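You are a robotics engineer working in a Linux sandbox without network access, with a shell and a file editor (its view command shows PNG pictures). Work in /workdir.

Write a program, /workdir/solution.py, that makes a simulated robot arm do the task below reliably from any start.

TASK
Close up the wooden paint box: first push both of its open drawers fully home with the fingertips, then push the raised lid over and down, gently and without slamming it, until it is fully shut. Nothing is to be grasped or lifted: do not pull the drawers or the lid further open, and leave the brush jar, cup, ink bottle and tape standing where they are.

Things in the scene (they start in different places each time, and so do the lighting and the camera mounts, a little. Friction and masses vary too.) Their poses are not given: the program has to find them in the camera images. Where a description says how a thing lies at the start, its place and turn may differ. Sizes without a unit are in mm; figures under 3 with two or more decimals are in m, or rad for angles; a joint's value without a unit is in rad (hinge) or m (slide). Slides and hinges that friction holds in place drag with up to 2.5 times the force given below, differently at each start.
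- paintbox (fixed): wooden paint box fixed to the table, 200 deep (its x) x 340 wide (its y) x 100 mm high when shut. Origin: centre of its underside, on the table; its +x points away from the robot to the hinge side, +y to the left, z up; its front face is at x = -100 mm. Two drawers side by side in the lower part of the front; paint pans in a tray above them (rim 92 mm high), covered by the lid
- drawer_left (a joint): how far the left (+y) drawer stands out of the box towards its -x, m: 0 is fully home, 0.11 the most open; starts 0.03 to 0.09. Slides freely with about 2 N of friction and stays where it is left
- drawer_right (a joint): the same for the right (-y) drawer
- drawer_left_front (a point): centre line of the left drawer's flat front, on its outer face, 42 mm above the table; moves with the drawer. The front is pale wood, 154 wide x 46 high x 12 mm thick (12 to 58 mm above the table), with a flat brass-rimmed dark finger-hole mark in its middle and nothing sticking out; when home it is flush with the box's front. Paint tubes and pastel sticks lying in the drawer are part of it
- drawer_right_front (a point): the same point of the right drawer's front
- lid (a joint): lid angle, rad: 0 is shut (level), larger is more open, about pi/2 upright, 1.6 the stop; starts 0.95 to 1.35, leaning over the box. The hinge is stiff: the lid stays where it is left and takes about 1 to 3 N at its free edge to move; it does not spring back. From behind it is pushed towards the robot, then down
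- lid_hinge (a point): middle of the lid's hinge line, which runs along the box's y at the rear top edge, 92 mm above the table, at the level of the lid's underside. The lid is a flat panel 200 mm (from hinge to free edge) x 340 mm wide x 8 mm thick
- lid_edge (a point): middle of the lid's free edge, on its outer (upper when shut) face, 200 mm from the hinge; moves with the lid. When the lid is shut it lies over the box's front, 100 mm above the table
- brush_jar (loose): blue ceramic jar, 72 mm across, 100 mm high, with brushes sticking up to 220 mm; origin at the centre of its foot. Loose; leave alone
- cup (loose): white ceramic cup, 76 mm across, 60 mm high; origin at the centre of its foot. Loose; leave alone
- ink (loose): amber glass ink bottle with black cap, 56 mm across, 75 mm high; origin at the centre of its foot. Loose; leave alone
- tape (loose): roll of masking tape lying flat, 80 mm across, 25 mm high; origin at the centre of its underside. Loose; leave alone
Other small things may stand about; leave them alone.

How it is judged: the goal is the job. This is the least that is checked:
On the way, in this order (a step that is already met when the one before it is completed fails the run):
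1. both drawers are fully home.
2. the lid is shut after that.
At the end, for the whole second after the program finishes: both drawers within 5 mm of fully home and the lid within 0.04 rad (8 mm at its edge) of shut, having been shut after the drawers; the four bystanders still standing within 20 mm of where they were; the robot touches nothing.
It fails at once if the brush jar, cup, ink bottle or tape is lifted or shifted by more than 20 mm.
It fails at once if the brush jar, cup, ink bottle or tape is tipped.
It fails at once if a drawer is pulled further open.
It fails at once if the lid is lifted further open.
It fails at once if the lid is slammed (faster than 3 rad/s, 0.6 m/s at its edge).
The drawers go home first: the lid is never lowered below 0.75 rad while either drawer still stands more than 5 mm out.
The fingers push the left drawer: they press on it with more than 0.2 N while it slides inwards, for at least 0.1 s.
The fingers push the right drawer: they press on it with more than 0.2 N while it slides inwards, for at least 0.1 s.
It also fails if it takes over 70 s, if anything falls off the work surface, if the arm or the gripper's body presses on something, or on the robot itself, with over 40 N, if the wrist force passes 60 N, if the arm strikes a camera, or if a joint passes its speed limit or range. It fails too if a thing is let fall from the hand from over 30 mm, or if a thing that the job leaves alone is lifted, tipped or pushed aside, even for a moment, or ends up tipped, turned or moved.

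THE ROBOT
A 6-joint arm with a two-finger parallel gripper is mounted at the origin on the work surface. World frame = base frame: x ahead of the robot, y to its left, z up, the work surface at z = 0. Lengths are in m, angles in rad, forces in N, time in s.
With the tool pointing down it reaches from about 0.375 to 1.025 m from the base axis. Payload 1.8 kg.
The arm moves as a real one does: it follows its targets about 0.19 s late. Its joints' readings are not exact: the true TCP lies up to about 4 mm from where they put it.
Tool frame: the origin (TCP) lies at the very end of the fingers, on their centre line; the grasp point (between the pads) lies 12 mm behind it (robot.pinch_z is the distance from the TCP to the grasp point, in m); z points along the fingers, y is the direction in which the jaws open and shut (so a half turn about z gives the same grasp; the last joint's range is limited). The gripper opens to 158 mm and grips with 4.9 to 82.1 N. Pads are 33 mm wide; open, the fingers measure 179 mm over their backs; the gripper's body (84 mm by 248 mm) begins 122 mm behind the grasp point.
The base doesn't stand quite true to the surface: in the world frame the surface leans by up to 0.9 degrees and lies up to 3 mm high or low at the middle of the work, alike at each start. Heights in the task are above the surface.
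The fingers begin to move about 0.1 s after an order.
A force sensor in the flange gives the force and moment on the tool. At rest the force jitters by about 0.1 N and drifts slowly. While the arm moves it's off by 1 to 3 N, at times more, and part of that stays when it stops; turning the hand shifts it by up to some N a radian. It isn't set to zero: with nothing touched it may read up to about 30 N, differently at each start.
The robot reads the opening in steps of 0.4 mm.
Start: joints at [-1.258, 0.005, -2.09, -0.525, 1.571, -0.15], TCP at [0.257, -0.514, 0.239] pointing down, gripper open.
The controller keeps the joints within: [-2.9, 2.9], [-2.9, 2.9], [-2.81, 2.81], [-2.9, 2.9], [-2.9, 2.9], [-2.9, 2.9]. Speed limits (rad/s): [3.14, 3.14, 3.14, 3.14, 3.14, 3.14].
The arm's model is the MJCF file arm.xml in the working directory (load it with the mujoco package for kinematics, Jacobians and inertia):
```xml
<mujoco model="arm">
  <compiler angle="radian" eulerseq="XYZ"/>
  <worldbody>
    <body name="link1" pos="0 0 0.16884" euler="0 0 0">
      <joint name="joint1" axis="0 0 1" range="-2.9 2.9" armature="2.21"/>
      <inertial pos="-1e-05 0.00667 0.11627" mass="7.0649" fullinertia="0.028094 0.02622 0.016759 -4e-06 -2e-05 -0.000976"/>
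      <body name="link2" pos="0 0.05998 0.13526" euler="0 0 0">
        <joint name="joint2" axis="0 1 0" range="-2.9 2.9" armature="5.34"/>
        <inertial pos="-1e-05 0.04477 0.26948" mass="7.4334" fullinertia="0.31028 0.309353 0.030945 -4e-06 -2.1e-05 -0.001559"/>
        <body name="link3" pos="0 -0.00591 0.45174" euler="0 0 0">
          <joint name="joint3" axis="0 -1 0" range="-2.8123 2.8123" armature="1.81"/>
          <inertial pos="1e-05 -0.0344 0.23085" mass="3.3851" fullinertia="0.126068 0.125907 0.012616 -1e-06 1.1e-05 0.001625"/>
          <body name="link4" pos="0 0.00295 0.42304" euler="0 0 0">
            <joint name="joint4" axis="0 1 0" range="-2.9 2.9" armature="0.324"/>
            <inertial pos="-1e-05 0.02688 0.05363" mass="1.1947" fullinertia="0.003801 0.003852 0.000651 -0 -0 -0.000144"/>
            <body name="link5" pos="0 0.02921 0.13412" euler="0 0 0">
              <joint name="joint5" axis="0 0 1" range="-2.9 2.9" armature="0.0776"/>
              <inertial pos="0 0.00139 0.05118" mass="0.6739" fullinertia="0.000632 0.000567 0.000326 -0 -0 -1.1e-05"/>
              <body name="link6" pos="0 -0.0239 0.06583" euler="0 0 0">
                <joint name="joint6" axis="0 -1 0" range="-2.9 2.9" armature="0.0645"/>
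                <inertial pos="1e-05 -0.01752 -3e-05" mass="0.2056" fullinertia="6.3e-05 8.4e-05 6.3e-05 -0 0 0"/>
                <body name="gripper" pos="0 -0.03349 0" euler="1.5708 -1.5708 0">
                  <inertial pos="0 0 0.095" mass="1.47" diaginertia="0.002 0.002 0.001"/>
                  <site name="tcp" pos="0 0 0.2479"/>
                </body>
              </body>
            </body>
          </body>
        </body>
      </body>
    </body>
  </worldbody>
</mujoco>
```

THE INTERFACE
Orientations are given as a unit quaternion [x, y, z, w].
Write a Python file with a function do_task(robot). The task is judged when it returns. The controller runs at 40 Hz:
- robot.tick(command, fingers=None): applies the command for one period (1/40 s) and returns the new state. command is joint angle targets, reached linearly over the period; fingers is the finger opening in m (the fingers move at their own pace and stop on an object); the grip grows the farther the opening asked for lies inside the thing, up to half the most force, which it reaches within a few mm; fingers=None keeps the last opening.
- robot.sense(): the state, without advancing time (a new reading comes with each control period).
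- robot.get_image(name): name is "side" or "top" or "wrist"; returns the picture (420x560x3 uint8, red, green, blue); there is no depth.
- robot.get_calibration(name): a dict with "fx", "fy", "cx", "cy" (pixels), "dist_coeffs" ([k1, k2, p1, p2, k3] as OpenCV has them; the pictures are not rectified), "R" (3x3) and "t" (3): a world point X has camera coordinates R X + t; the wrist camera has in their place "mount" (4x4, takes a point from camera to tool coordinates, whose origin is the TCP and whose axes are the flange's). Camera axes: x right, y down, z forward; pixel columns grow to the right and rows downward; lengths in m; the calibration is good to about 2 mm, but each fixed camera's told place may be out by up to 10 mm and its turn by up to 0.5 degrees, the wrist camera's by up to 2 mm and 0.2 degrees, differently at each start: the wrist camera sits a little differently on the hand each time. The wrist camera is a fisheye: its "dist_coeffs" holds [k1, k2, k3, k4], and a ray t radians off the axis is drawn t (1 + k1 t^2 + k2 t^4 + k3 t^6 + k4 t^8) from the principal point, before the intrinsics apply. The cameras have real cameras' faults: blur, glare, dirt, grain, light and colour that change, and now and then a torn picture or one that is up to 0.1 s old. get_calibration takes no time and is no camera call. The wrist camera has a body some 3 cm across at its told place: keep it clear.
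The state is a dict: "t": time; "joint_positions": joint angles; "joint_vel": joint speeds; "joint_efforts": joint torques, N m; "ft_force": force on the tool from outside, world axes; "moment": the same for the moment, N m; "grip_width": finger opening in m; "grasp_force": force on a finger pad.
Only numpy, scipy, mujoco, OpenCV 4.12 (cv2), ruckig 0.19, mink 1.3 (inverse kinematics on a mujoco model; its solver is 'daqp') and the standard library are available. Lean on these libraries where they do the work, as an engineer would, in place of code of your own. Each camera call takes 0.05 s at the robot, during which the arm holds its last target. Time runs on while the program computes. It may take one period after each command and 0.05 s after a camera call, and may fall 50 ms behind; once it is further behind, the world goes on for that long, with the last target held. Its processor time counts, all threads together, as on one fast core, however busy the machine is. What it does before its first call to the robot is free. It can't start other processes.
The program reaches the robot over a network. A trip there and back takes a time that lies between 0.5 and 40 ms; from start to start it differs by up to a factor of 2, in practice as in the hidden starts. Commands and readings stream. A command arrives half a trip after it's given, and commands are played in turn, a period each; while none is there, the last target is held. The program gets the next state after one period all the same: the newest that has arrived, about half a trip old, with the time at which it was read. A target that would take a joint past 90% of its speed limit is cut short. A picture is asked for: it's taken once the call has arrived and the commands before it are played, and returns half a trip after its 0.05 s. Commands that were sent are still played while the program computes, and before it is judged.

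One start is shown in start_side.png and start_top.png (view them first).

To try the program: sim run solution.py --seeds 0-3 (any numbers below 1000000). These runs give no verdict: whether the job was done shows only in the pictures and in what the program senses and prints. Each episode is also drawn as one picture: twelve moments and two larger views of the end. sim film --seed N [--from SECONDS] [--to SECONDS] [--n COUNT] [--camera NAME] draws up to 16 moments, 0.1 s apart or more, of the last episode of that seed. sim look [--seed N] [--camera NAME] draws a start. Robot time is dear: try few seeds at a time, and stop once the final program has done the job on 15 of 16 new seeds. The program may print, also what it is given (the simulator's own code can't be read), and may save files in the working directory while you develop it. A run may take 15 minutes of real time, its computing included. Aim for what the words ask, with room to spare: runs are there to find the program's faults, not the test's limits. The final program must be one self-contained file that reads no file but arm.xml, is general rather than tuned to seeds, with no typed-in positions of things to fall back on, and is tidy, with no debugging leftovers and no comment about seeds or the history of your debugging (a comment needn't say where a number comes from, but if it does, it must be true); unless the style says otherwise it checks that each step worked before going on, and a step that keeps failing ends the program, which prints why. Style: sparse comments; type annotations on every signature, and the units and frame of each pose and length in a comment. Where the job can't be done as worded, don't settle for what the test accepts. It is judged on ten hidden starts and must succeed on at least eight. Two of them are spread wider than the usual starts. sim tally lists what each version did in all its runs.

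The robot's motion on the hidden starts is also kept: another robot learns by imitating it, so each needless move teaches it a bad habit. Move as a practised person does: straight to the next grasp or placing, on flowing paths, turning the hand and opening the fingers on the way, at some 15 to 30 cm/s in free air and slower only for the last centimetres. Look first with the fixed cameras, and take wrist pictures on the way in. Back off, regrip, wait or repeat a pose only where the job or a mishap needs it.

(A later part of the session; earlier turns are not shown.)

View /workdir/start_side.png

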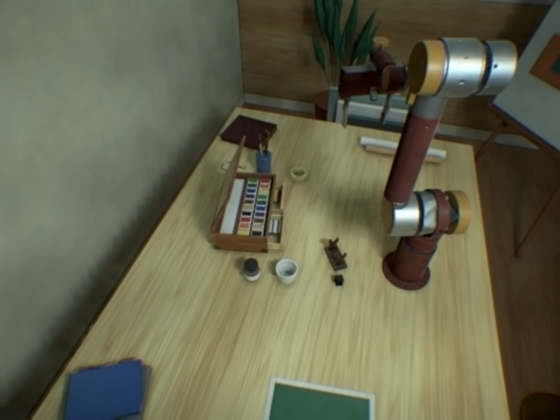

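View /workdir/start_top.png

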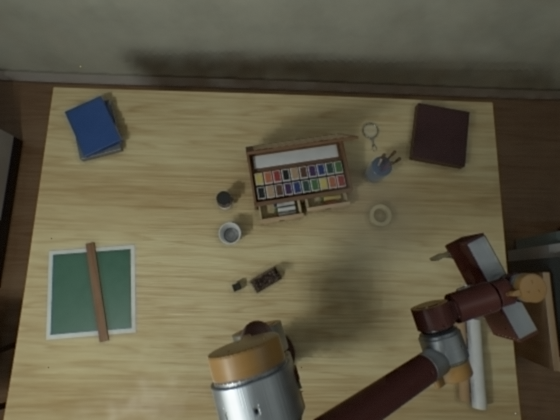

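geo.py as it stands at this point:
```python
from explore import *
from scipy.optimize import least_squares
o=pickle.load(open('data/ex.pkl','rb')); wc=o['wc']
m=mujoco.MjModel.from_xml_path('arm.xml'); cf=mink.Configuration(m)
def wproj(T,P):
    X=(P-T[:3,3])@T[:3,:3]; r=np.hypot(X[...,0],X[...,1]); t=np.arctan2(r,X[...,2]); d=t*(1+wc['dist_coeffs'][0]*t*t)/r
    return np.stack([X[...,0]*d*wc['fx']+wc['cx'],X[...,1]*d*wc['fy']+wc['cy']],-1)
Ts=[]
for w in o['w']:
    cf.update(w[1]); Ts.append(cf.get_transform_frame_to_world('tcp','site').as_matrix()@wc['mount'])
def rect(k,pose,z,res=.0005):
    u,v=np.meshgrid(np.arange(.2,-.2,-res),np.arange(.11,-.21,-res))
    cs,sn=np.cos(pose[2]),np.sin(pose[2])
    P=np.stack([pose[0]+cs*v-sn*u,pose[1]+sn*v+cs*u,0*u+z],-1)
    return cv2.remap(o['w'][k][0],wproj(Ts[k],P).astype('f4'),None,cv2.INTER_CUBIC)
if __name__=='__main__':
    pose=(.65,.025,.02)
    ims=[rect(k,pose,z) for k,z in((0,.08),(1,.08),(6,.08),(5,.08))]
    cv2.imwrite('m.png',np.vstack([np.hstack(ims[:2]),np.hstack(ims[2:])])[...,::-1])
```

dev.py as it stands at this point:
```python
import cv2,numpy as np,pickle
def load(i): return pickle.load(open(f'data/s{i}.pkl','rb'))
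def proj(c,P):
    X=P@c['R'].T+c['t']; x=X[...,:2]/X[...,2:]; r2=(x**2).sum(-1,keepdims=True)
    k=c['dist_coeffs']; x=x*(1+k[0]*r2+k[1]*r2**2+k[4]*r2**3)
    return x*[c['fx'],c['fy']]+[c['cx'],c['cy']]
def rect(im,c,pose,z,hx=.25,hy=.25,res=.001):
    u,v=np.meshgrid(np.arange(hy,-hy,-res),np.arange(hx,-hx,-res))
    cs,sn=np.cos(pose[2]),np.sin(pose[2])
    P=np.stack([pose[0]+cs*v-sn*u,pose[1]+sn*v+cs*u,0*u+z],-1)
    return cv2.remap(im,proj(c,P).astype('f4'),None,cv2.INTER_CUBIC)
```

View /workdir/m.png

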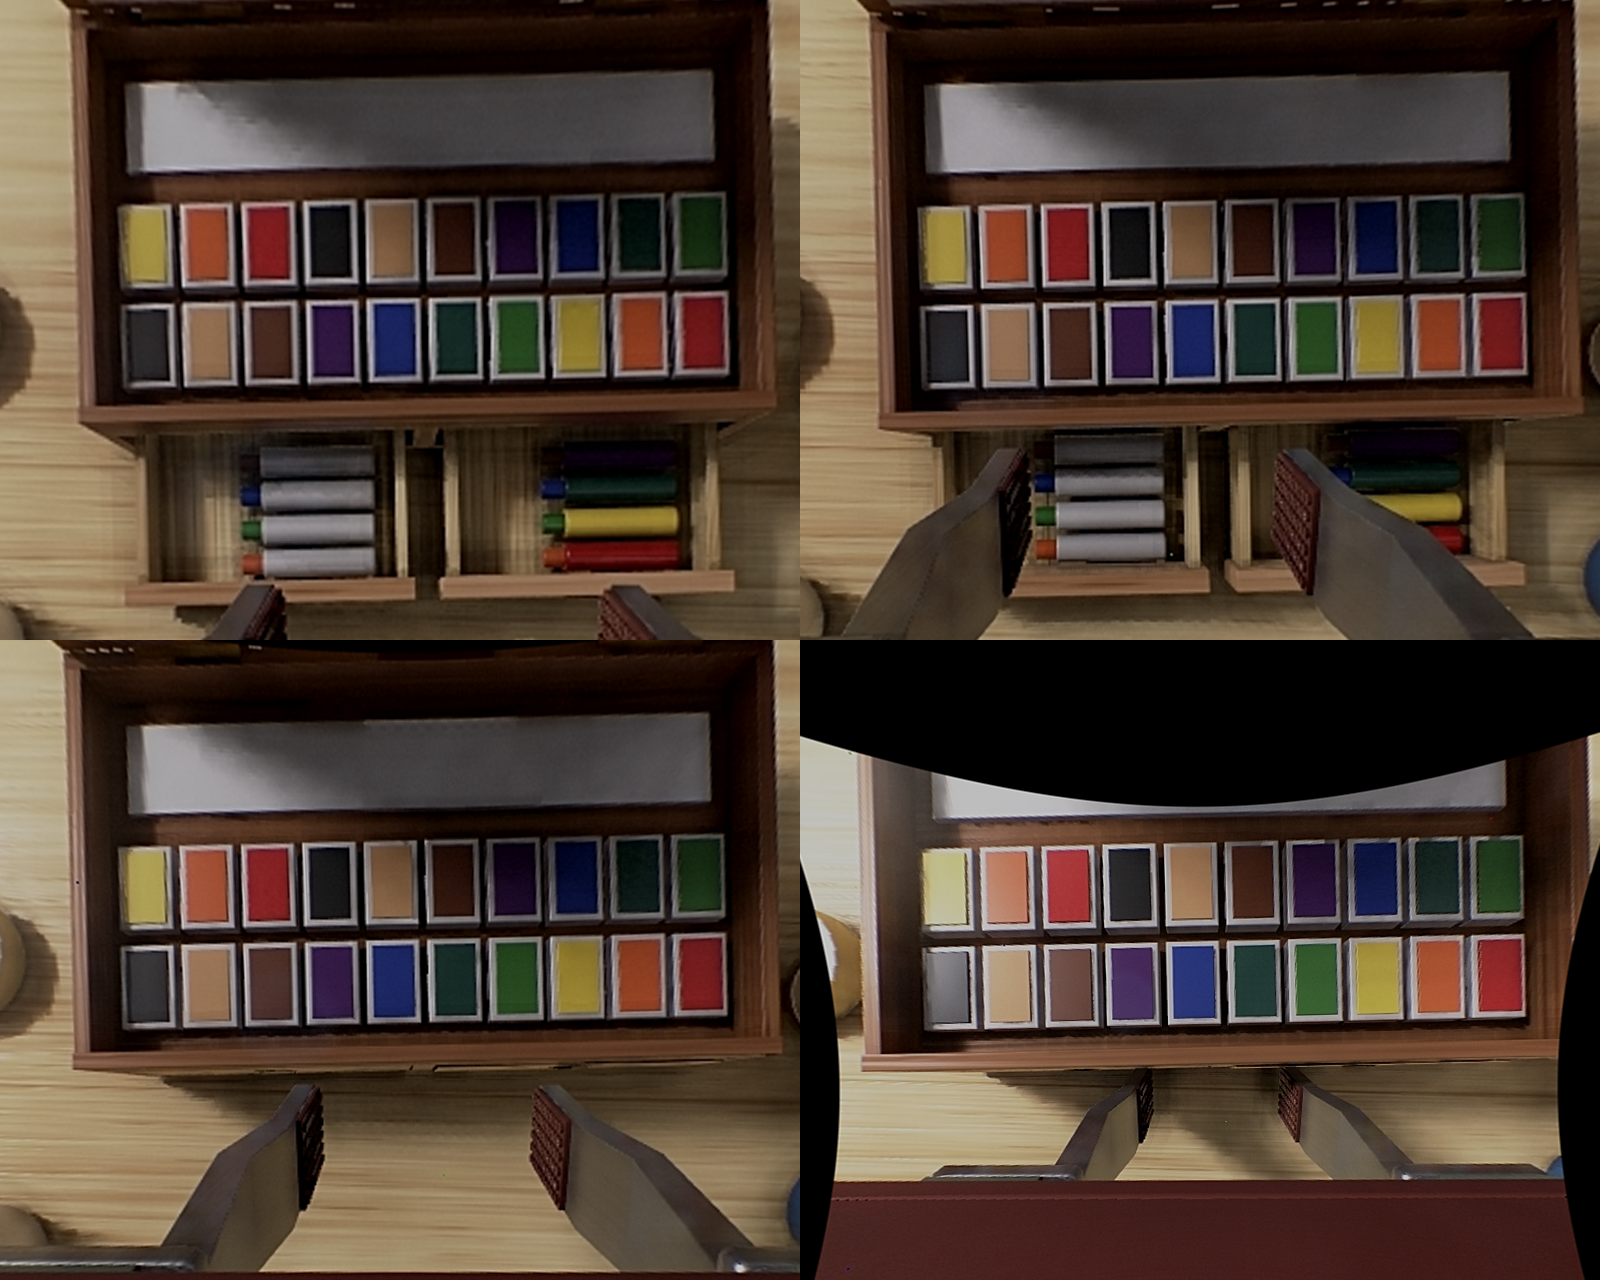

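```bash
cd /workdir; python -c "
from geo import *
pose=(.6475,.0135,.042)
ims=[rect(k,pose,z) for k,z in((0,.092),(6,.092),(6,.08),(0,.058),(2,.058),(4,.058))]
for im in ims:
  for y in (-.17,.17,0,.159,-.159): cv2.line(im,(int((.2-y)*2000),0),(int((.2-y)*2000),640),(0,255,255),1)
  for x in (.1,-.1,-.04,-.18): cv2.line(im,(0,int((.11-x)*2000)),(800,int((.11-x)*2000)),(0,255,255),1)
cv2.imwrite('m.png',np.vstack([np.hstack(ims[:2]),np.hstack(ims[2:4]),np.hstack(ims[4:])])[...,::-1])
print(Ts[0][:3,3])
cf.update(o['w'][5][1]); p=cf.data.site('tcp').xpos-[*pose[:2],0]; print(Rot.from_euler('z',-pose[2]).apply(p))
"
```

View /workdir/m.png

```text
[0.45399909 0.02128366 0.53818783]
[-0.11558558  0.00476778  0.02759214]
```

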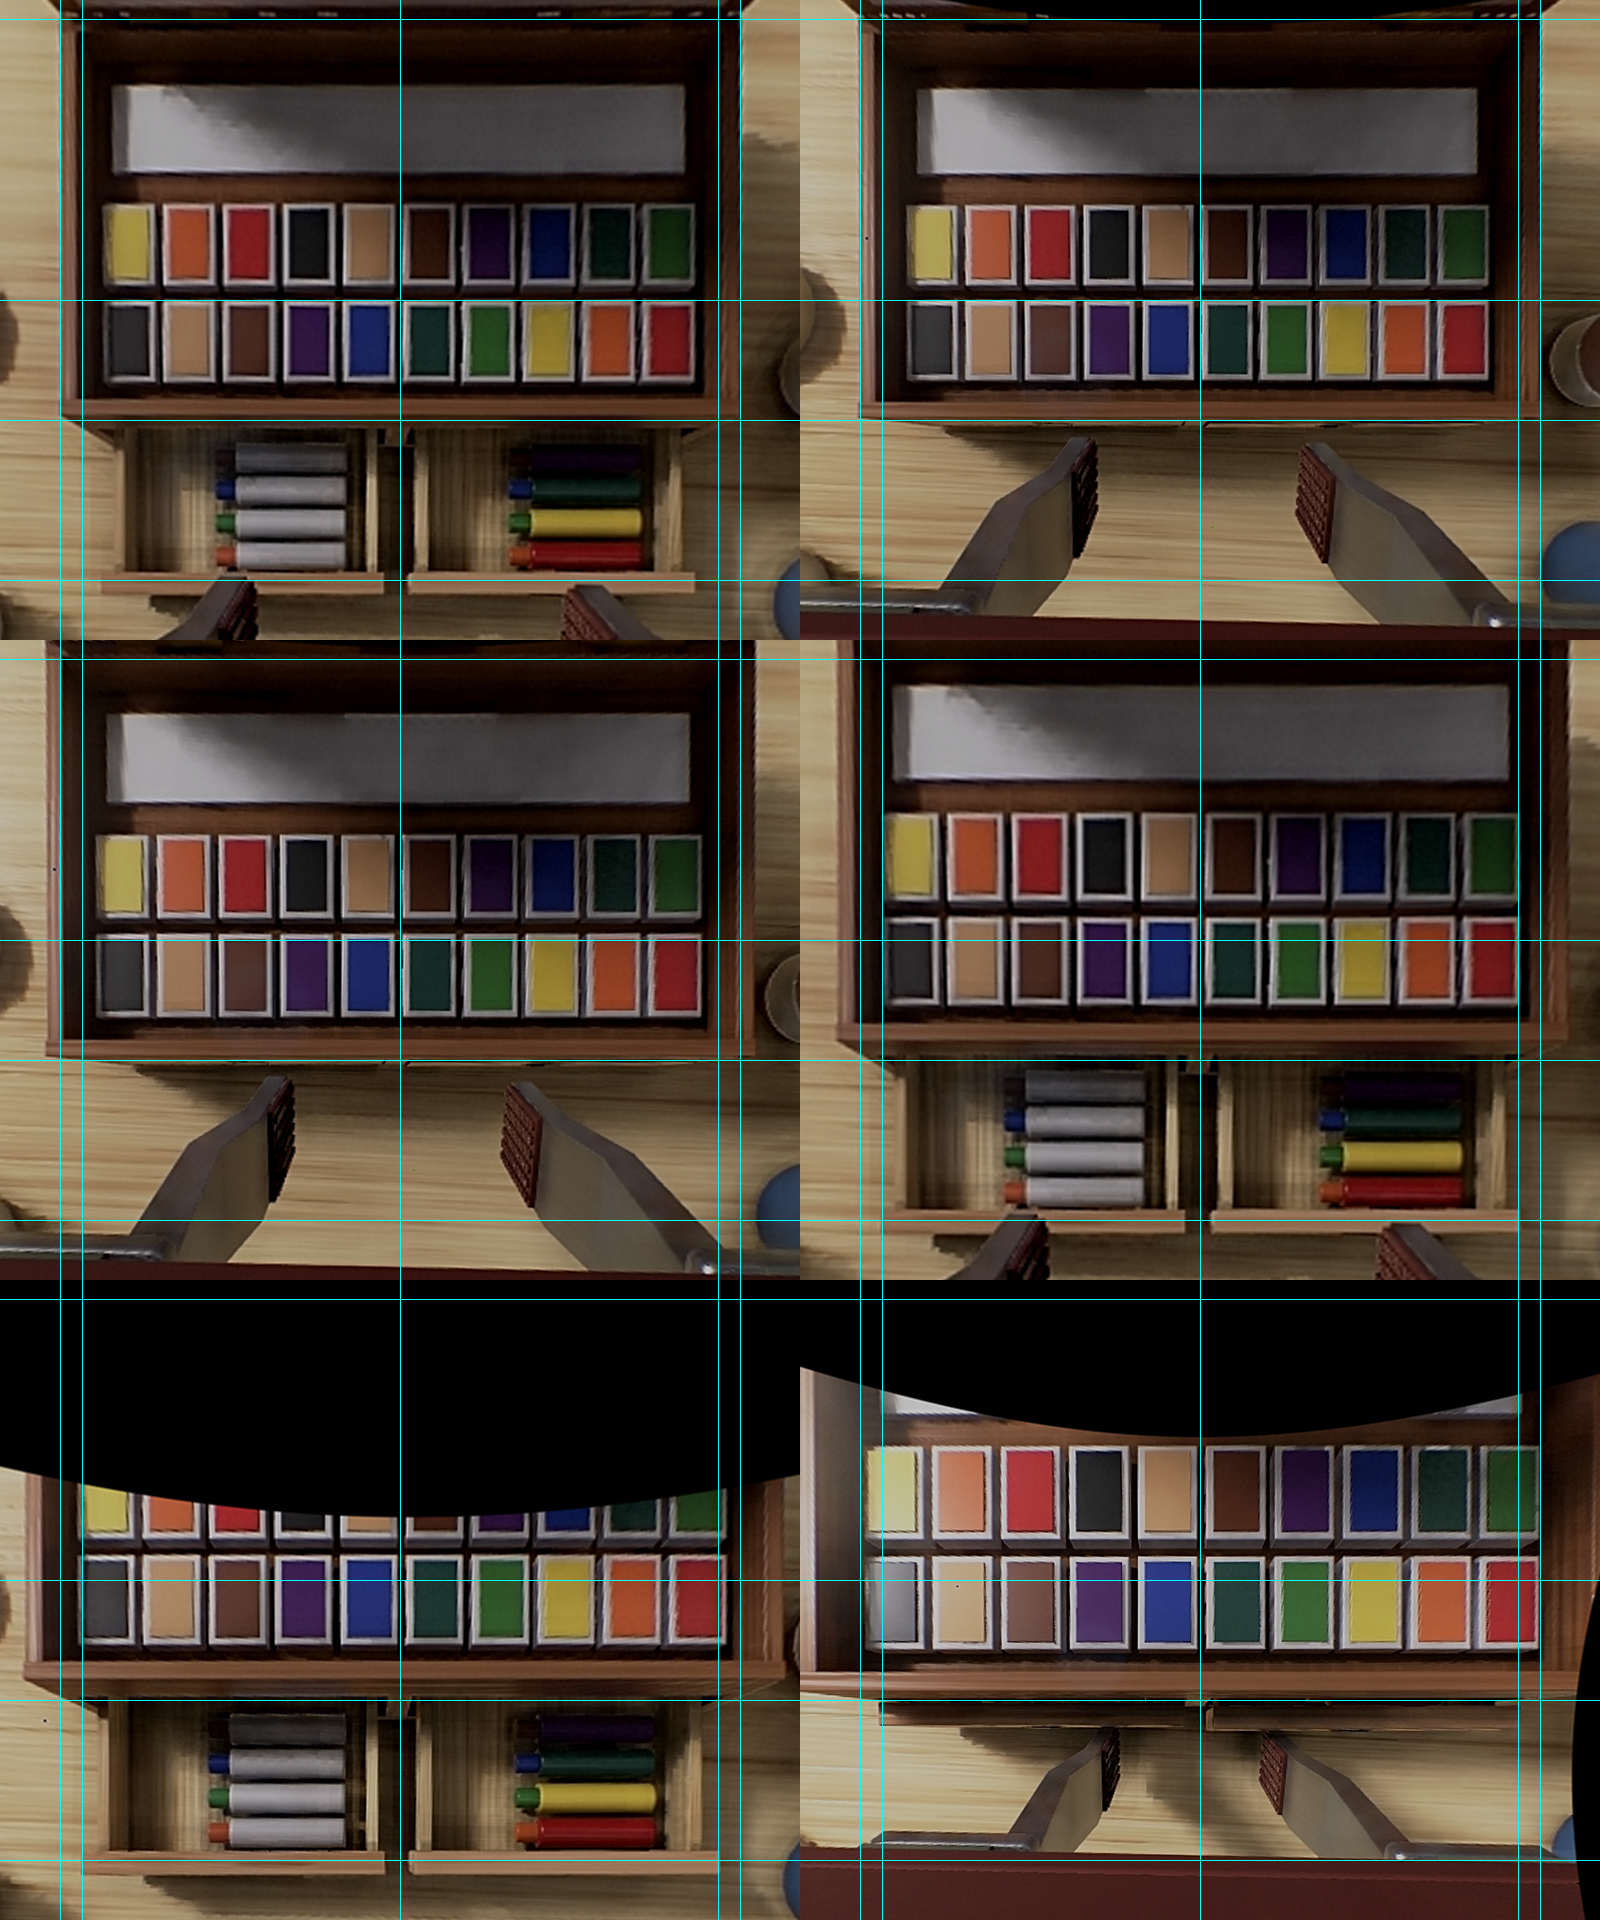

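```bash
cd /workdir; cat > solution.py <<'E'
"""Close the paint box: push both drawers home together, one fingertip on each, then lower the lid.

Lengths are in m, angles in rad, forces in N. The box frame has its origin at the centre of the
box's underside, x towards the hinge, y to the left and z up.
"""
from __future__ import annotations

from collections import deque
from dataclasses import dataclass
from typing import Any

import cv2
import mink
import mujoco
import numpy as np
from scipy.interpolate import BSpline
from scipy.ndimage import gaussian_filter1d
from scipy.optimize import least_squares
from scipy.spatial.transform import Rotation

cv2.setNumThreads(1)

# The box: m, box frame.
FRONT_X = -0.100
HALF_WIDTH = 0.170
HINGE = np.array([0.100, 0.0, 0.092])
LID_LENGTH, LID_THICKNESS = 0.200, 0.008
DRAWER_Y = (0.006, 0.160)  # inner and outer end of a drawer's front
DRAWER_Z = (0.012, 0.058)  # its lower and upper edge
DRAWER_THICKNESS = 0.012

# The two rows of ten paint pans that serve as the landmark: m, box frame.
PAN_CENTRE = np.array([-0.035, 0.0, 0.080])
PAN_PITCH = (0.050, 0.0307)
# RGB of the rear row from left to right; the front row is the same sequence, three further on.
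PAINTS = np.array([(215, 205, 80), (215, 120, 70), (190, 50, 60), (40, 44, 52), (205, 170, 125),
                   (105, 60, 48), (80, 40, 120), (40, 60, 165), (30, 90, 78), (65, 135, 60)], np.float32)
MIN_MATCH = 0.55  # least correlation between a picture and the pans' pattern


class Failure(Exception):
    """A step that could not be done."""


# ---------------------------------------------------------------- vision

def to_world(box: np.ndarray, points: np.ndarray) -> np.ndarray:
    """box: (x, y, z in m, yaw in rad), world frame. points: m, box frame. Returns m, world frame."""
    c, s = np.cos(box[3]), np.sin(box[3])
    return points @ np.array([[c, s, 0], [-s, c, 0], [0, 0, 1]]) + box[:3]


def lid_point(angle: Any, radius: Any, y: Any = 0.0, height: float = LID_THICKNESS) -> np.ndarray:
    """Point (m, box frame) `radius` m from the hinge and `height` m off the lid's underside; angle in rad."""
    c, s = np.cos(angle), np.sin(angle)
    return HINGE + np.stack(np.broadcast_arrays(height * s - radius * c, y, height * c + radius * s), -1)


@dataclass
class View:
    """A picture with the pose of its camera (4x4, m, world to camera frame)."""
    image: np.ndarray
    calibration: dict[str, Any]
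    from_world: np.ndarray

    def project(self, points: np.ndarray) -> np.ndarray:
        """points: m, world frame. Returns pixels."""
        cal = self.calibration
        k = cal["dist_coeffs"]
        p = points @ self.from_world[:3, :3].T + self.from_world[:3, 3]
        xy = p[..., :2] / p[..., 2:]
        r2 = xy[..., :1] ** 2 + xy[..., 1:] ** 2 + 1e-12
        if "mount" in cal:
            t = np.arctan(np.sqrt(r2))
            xy = xy * t / np.sqrt(r2) * np.polyval([*k[::-1], 1], t * t)
        else:
            xy = xy * np.polyval([k[4], k[1], k[0], 1], r2)
        return (xy * [cal["fx"], cal["fy"]] + [cal["cx"], cal["cy"]]).astype(np.float32)

    def sample(self, layer: np.ndarray, points: np.ndarray) -> np.ndarray:
        """Values of a picture-sized layer at a 2-D array of points (m, world frame)."""
        return cv2.remap(layer, self.project(points), None, cv2.INTER_LINEAR, borderMode=cv2.BORDER_REPLICATE)


def fixed_view(robot: Any, name: str) -> View:
    calibration = robot.get_calibration(name)
    from_world = np.eye(4)
    from_world[:3, :3], from_world[:3, 3] = calibration["R"], calibration["t"]
    return View(robot.get_image(name), calibration, from_world)


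def colour_features(rgb: np.ndarray) -> np.ndarray:
    """Red-green, yellow-blue and brightness on a log scale, so that the lighting only adds an offset."""
    mix = np.array([[1, -1, 0], [0.5, 0.5, -1], [0.2, 0.2, 0.2]], np.float32)
    return cv2.transform(cv2.log(rgb.astype(np.float32) + 25), mix)


def grid(xs: np.ndarray, ys: np.ndarray, z: float = 0.0) -> np.ndarray:
    """Level grid of points, rows along x; m, in the frame of the arguments."""
    return np.stack(np.broadcast_arrays(xs[:, None], ys[None, :], z), -1)


def pan_colours(points: np.ndarray, rims: bool) -> np.ndarray:
    """RGB of the pans at points given in m along the box's axes from the pans' centre."""
    row, column = points[..., 0] / PAN_PITCH[0], 5 - points[..., 1] / PAN_PITCH[1]
    rgb = PAINTS[(np.clip(np.floor(column), 0, 9).astype(int) + 3 * (row < 0)) % 10]
    if rims:
        dx, dy = np.abs(row % 1 - 0.5) * PAN_PITCH[0], np.abs(column % 1 - 0.5) * PAN_PITCH[1]
        rgb[(dx > 0.017) | (dy > 0.010)] = (190, 185, 185)
        rgb[(dx > 0.021) | (dy > 0.0135)] = (50, 35, 32)
    return rgb


def search_box(views: list[View]) -> np.ndarray:
    """Rough box pose (x, y, z in m, yaw in rad; world frame): the best match of the pans' colours."""
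    step, half = 0.008, 20
    table = grid(np.arange(0.2, 1.1, step), np.arange(-0.7, 0.7, step), PAN_CENTRE[2])
    maps = [colour_features(v.sample(cv2.blur(v.image, (2, 2)), table))[..., :2].copy() for v in views]
    ticks = np.arange(-half, half + 1) * step
    best_score, best = -np.inf, np.zeros(4)
    for yaw in np.arange(-1.2, 1.21, 0.1):
        local = to_world(np.array([0, 0, 0, -yaw]), grid(ticks, ticks))
        inside = (np.abs(local[..., 0]) < PAN_PITCH[0]) & (np.abs(local[..., 1]) < 5 * PAN_PITCH[1])
        template = colour_features(pan_colours(local, rims=False))[..., :2]
        template = (template - template[inside].mean(0)) * inside[..., None]
        template /= np.linalg.norm(template)
        # The blur lets two cameras agree in spite of their calibration errors.
        score = cv2.GaussianBlur(sum(cv2.matchTemplate(m, template, cv2.TM_CCORR) for m in maps), (3, 3), 0)
        i, j = np.unravel_index(score.argmax(), score.shape)
        if score[i, j] > best_score:
            best_score = score[i, j]
            best = np.append(to_world(np.append(table[i + half, j + half], yaw), -PAN_CENTRE), yaw)
    return best


def band_pass(features: np.ndarray, blur: float) -> np.ndarray:
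    """Removes detail finer than `blur` cells, and shadows and glare; each channel is scaled to unit norm."""
    fine = cv2.GaussianBlur(features, (0, 0), blur)
    flat = (fine - cv2.blur(fine, (25, 25))).reshape(-1, 3)
    return flat / (np.sqrt(np.einsum("ij,ij->j", flat, flat)) + 1e-9)


FIT_STEP = 0.0025  # m
FIT_GRID = grid(np.arange(-19, 20) * FIT_STEP, np.arange(-58, 59) * FIT_STEP)
FIT_PATTERN = colour_features(cv2.resize(
    pan_colours(grid(np.arange(-97, 98) * FIT_STEP / 5, np.arange(-292, 293) * FIT_STEP / 5), rims=True),
    FIT_GRID.shape[1::-1], interpolation=cv2.INTER_AREA))


def fit_box(view: View, guess: np.ndarray, fit_height: bool) -> tuple[np.ndarray, float]:
    """Aligns the pans' pattern with a picture.

    guess and the result are box poses (x, y, z in m, yaw in rad; world frame); the correlation comes with it.
    """
    layer = colour_features(cv2.GaussianBlur(view.image, (0, 0), 0.7))
    box = guess.copy()

    margin = 14  # cells
    wide = grid(np.arange(-19 - margin, 20 + margin) * FIT_STEP, np.arange(-58 - margin, 59 + margin) * FIT_STEP)
    score = cv2.matchTemplate(view.sample(layer, to_world(box, wide + PAN_CENTRE))[..., :2].copy(),
                              FIT_PATTERN[..., :2].copy(), cv2.TM_CCOEFF_NORMED)
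    shift = (np.array(np.unravel_index(score.argmax(), score.shape)) - margin) * FIT_STEP
    box[:3] = to_world(box, np.append(shift, 0))

    axes = np.diag([1, 1, 1, 8.0])[[0, 1, 2, 3] if fit_height else [0, 1, 3]]

    def residual(change: np.ndarray, pattern: np.ndarray, blur: float) -> np.ndarray:
        seen = view.sample(layer, to_world(box + change @ axes, FIT_GRID + PAN_CENTRE))
        return (band_pass(seen, blur) - pattern)[::2].ravel().astype(float)

    def jacobian(change: np.ndarray, pattern: np.ndarray, blur: float) -> np.ndarray:
        here, delta = residual(change, pattern, blur), 0.0005
        return np.stack([residual(change + d, pattern, blur) - here for d in np.eye(len(axes)) * delta], 1) / delta

    for blur in (2.5, 1.0):
        fit = least_squares(residual, np.zeros(len(axes)), jacobian, method="lm", max_nfev=5, ftol=3e-3,
                            args=(band_pass(FIT_PATTERN, blur), blur))
        box += fit.x @ axes
    return box, 1 - 2 * fit.cost / 3


def edge_contrast(view: View, box: np.ndarray, starts: np.ndarray, ends: np.ndarray) -> np.ndarray:
    """Colour contrast across each of the segments starts[i] to ends[i] (m, box frame) in a picture."""
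    along = np.linspace(0.03, 0.97, 40)[:, None]
    points = to_world(box, starts[:, None] * (1 - along) + ends[:, None] * along)
    pixels = view.project(points)
    tangent = pixels[:, -1] - pixels[:, 0]
    tangent /= np.linalg.norm(tangent, axis=1, keepdims=True) + 1e-6
    layer = colour_features(cv2.GaussianBlur(view.image, (0, 0), 0.6)) * np.float32([2, 1.5, 1])
    dx, dy = (view.sample(cv2.Sobel(layer, cv2.CV_32F, *order, scale=1 / 8), points) for order in ((1, 0), (0, 1)))
    tx, ty = tangent[:, 0, None, None], tangent[:, 1, None, None]
    across, lengthwise = np.linalg.norm(dx * ty - dy * tx, axis=2), np.linalg.norm(dx * tx + dy * ty, axis=2)
    return np.tanh(np.maximum(across - lengthwise, 0) / 0.06).mean(1)


def lid_scores(view: View, box: np.ndarray, angles: np.ndarray) -> np.ndarray:
    """How well the lid's outline fits a picture at each angle (rad). box: m and rad, world frame."""
    outline = [(0.09, -HALF_WIDTH), (LID_LENGTH, -HALF_WIDTH), (LID_LENGTH, HALF_WIDTH), (0.09, HALF_WIDTH)]
    starts, ends = (np.concatenate([lid_point(angles, r, y, h) for h in (0, LID_THICKNESS) for r, y in corners])
                    for corners in (outline[:-1], outline[1:]))
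    return edge_contrast(view, box, starts, ends).reshape(6, -1).mean(0)


def drawer_scores(view: View, box: np.ndarray, side: int, openings: np.ndarray) -> np.ndarray:
    """How well the left (+1) or right (-1) drawer's front fits a picture at each opening (m)."""
    edges = [(0, DRAWER_Z[1]), (DRAWER_THICKNESS, DRAWER_Z[1]), (0, DRAWER_Z[0])]
    starts, ends = (np.concatenate([grid(FRONT_X + dx - openings, np.array([side * y]), z)[:, 0] for dx, z in edges])
                    for y in DRAWER_Y)
    return edge_contrast(view, box, starts, ends).reshape(len(edges), -1).mean(0)
E
cat > tp.py <<'E'
import sys,time,pickle,importlib
from solution import *
from dev import load
class R:
    def __init__(s,d): s.d=d
    def get_image(s,n): return s.d[n][0]
    def get_calibration(s,n): return s.d[n+'_cal']
ims=[];A=np.arange(.7,1.6,.01);O=np.arange(.0,.115,.001); res=[]
for i in range(int(sys.argv[1]),int(sys.argv[2])):
    r=R(load(i)); V=[fixed_view(r,n) for n in('top','side')]
    t=time.process_time(); b=search_box(V); t1=time.process_time(); F=[fit_box(v,b,False) for v in V]; t2=time.process_time()
    L=[lid_scores(v,f[0],A) for v,f in zip(V,F)]; D=[[drawer_scores(v,f[0],s,O) for v,f in zip(V,F)] for s in(1,-1)]; t3=time.process_time()
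    a=A[sum(L).argmax()]; d=[O[sum(x).argmax()] for x in D]
    print(i,b.round(3),*[(f[0].round(3).tolist(),round(float(f[1]),2)) for f in F],'lid',round(a,2),[round(float(A[l.argmax()]),2) for l in L],'dr',np.round(d,3),np.round([[O[y.argmax()] for y in x] for x in D],3).tolist(),np.round([t1-t,t2-t1,t3-t2],2))
    row=[]
    for v,f in zip(V,F):
        c=v.project(to_world(f[0],np.array([-.02,0,.12]))).astype(int); x0,y0=c[0]-80,c[1]-75
        im=cv2.resize(v.image[y0:y0+150,x0:x0+160],None,fx=2,fy=2,interpolation=cv2.INTER_CUBIC)
        P=[lid_point(a,.2,y) for y in(-.17,.17)]+[np.array([-.1-dd,s*y,.058]) for dd,s in zip(d,(1,-1)) for y in DRAWER_Y]
        for p in P: cv2.circle(im,tuple(((v.project(to_world(f[0],p))-[x0,y0])*2+.5).round().astype(int).tolist()),2,(0,255,255),-1)
        row.append(im)
    pl=np.full((300,160,3),255,'u1')
    for k,S in enumerate([L]+D):
        for s,col in zip([S[0],S[1],sum(S)/2],((255,0,0),(0,160,0),(0,0,0))):
            cv2.polylines(pl,[np.stack([np.linspace(0,159,len(s)),k*100+99-s*99],1).astype('i4')],False,col)
    ims.append(np.hstack(row+[pl]))
cv2.imwrite('m.png',np.vstack([np.hstack(ims[i:i+2]) for i in range(0,len(ims),2)])[...,::-1])
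E
python tp.py 0 10; cp m.png m2.png; python tp.py 10 20
```

View /workdir/m2.png

View /workdir/m.png

```text
0 [ 0.603 -0.028  0.     0.   ] ([0.611, -0.035, 0.0, 0.001], 0.72) ([0.597, -0.022, 0.0, 0.011], 0.72) lid 1.19 [1.19, 1.19] dr [0.071 0.07 ] [[0.073, 0.071], [0.071, 0.069]] [0.17 0.1  0.11]
1 [ 0.626 -0.027  0.    -0.2  ] ([0.622, -0.035, 0.0, -0.167], 0.77) ([0.625, -0.022, 0.0, -0.165], 0.72) lid 1.09 [1.1, 1.02] dr [0.087 0.078] [[0.087, 0.085], [0.079, 0.077]] [0.15 0.08 0.09]
2 [0.626 0.003 0.    0.2  ] ([0.626, 0.004, 0.0, 0.196], 0.77) ([0.63, -0.008, 0.0, 0.198], 0.7) lid 1.31 [1.3, 1.34] dr [0.06  0.089] [[0.06, 0.061], [0.089, 0.001]] [0.15 0.08 0.1 ]
3 [ 0.618 -0.011  0.    -0.2  ] ([0.618, -0.015, 0.0, -0.211], 0.79) ([0.619, -0.012, 0.0, -0.213], 0.7) lid 1.3 [1.3, 1.28] dr [0.051 0.052] [[0.051, 0.05], [0.052, 0.051]] [0.16 0.09 0.1 ]
4 [ 0.594  0.021  0.    -0.2  ] ([0.588, 0.014, 0.0, -0.13], 0.78) ([0.594, 0.024, 0.0, -0.118], 0.7) lid 1.15 [1.15, 1.14] dr [0.071 0.038] [[0.072, 0.07], [0.038, 0.037]] [0.15 0.09 0.1 ]
5 [0.593 0.198 0.    0.3  ] ([0.594, 0.198, 0.0, 0.348], 0.75) ([0.595, 0.205, 0.0, 0.361], 0.77) lid 1.21 [1.21, 1.2] dr [0.084 0.02 ] [[0.083, 0.085], [0.033, 0.02]] [0.14 0.09 0.11]
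6 [ 0.626 -0.019  0.    -0.2  ] ([0.624, -0.024, 0.0, -0.179], 0.79) ([0.629, -0.019, 0.0, -0.191], 0.71) lid 1.25 [1.25, 1.2] dr [0.041 0.046] [[0.0, 0.042], [0.044, 0.034]] [0.15 0.08 0.1 ]
7 [ 0.648  0.078  0.    -0.4  ] ([0.643, 0.075, 0.0, -0.366], 0.79) ([0.647, 0.083, 0.0, -0.368], 0.73) lid 0.97 [0.96, 0.98] dr [0.068 0.034] [[0.068, 0.069], [0.016, 0.034]] [0.14 0.09 0.1 ]
8 [0.602 0.075 0.    0.2  ] ([0.61, 0.08, 0.0, 0.223], 0.79) ([0.603, 0.073, 0.0, 0.223], 0.73) lid 0.95 [0.98, 0.95] dr [0.055 0.049] [[0.056, 0.054], [0.05, 0.049]] [0.14 0.09 0.1 ]
9 [0.651 0.028 0.    0.   ] ([0.662, 0.016, 0.0, 0.041], 0.79) ([0.649, 0.038, 0.0, 0.05], 0.74) lid 1.28 [1.28, 1.27] dr [0.106 0.089] [[0.109, 0.103], [0.09, 0.088]] [0.15 0.1  0.1 ]
10 [ 0.613  0.024  0.    -0.6  ] ([0.596, 0.027, 0.0, -0.553], 0.78) ([0.619, 0.026, 0.0, -0.555], 0.73) lid 1.08 [1.09, 1.08] dr [0.065 0.06 ] [[0.0, 0.065], [0.045, 0.06]] [0.18 0.15 0.14]
11 [0.635 0.007 0.    0.1  ] ([0.637, -0.002, 0.0, 0.114], 0.78) ([0.635, 0.017, 0.0, 0.121], 0.72) lid 1.16 [1.16, 1.12] dr [0.05 0.09] [[0.05, 0.05], [0.09, 0.076]] [0.16 0.1  0.12]
12 [0.619 0.076 0.    0.   ] ([0.62, 0.072, 0.0, 0.049], 0.77) ([0.624, 0.074, 0.0, 0.063], 0.71) lid 0.97 [0.96, 0.97] dr [0.088 0.085] [[0.088, 0.089], [0.085, 0.069]] [0.16 0.11 0.1 ]
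13 [0.554 0.219 0.    0.2  ] ([0.567, 0.22, 0.0, 0.22], 0.77) ([0.551, 0.215, 0.0, 0.222], 0.78) lid 1.23 [1.23, 1.23] dr [0.091 0.063] [[0.09, 0.091], [0.062, 0.0]] [0.16 0.09 0.1 ]
14 [0.619 0.028 0.    0.   ] ([0.618, 0.028, 0.0, 0.057], 0.79) ([0.627, 0.02, 0.0, 0.058], 0.74) lid 1.21 [1.2, 1.21] dr [0.064 0.056] [[0.065, 0.064], [0.056, 0.056]] [0.15 0.08 0.11]
15 [ 0.615  0.155  0.    -0.5  ] ([0.619, 0.157, 0.0, -0.436], 0.78) ([0.612, 0.161, 0.0, -0.439], 0.77) lid 1.25 [1.24, 1.22] dr [0.058 0.089] [[0.059, 0.064], [0.089, 0.089]] [0.16 0.12 0.11]
16 [0.627 0.028 0.    0.   ] ([0.618, 0.028, 0.0, 0.047], 0.76) ([0.635, 0.029, 0.0, 0.05], 0.68) lid 1.1 [1.11, 1.09] dr [0.058 0.039] [[0.057, 0.054], [0.039, 0.039]] [0.15 0.11 0.11]
17 [ 0.617 -0.158  0.    -0.3  ] ([0.615, -0.151, 0.0, -0.321], 0.8) ([0.628, -0.167, 0.0, -0.315], 0.66) lid 1.28 [1.29, 1.28] dr [0.056 0.058] [[0.049, 0.067], [0.041, 0.059]] [0.16 0.1  0.13]
18 [ 0.639 -0.029  0.    -0.5  ] ([0.636, -0.019, 0.0, -0.443], 0.78) ([0.643, -0.028, 0.0, -0.449], 0.7) lid 1.24 [1.1, 1.24] dr [0.077 0.058] [[0.077, 0.078], [0.058, 0.058]] [0.19 0.14 0.15]
19 [ 0.61   0.077  0.    -0.2  ] ([0.611, 0.07, 0.0, -0.138], 0.8) ([0.608, 0.083, 0.0, -0.136], 0.75) lid 1.29 [1.28, 1.29] dr [0.077 0.03 ] [[0.076, 0.08], [0.014, 0.031]] [0.16 0.13 0.12]
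```

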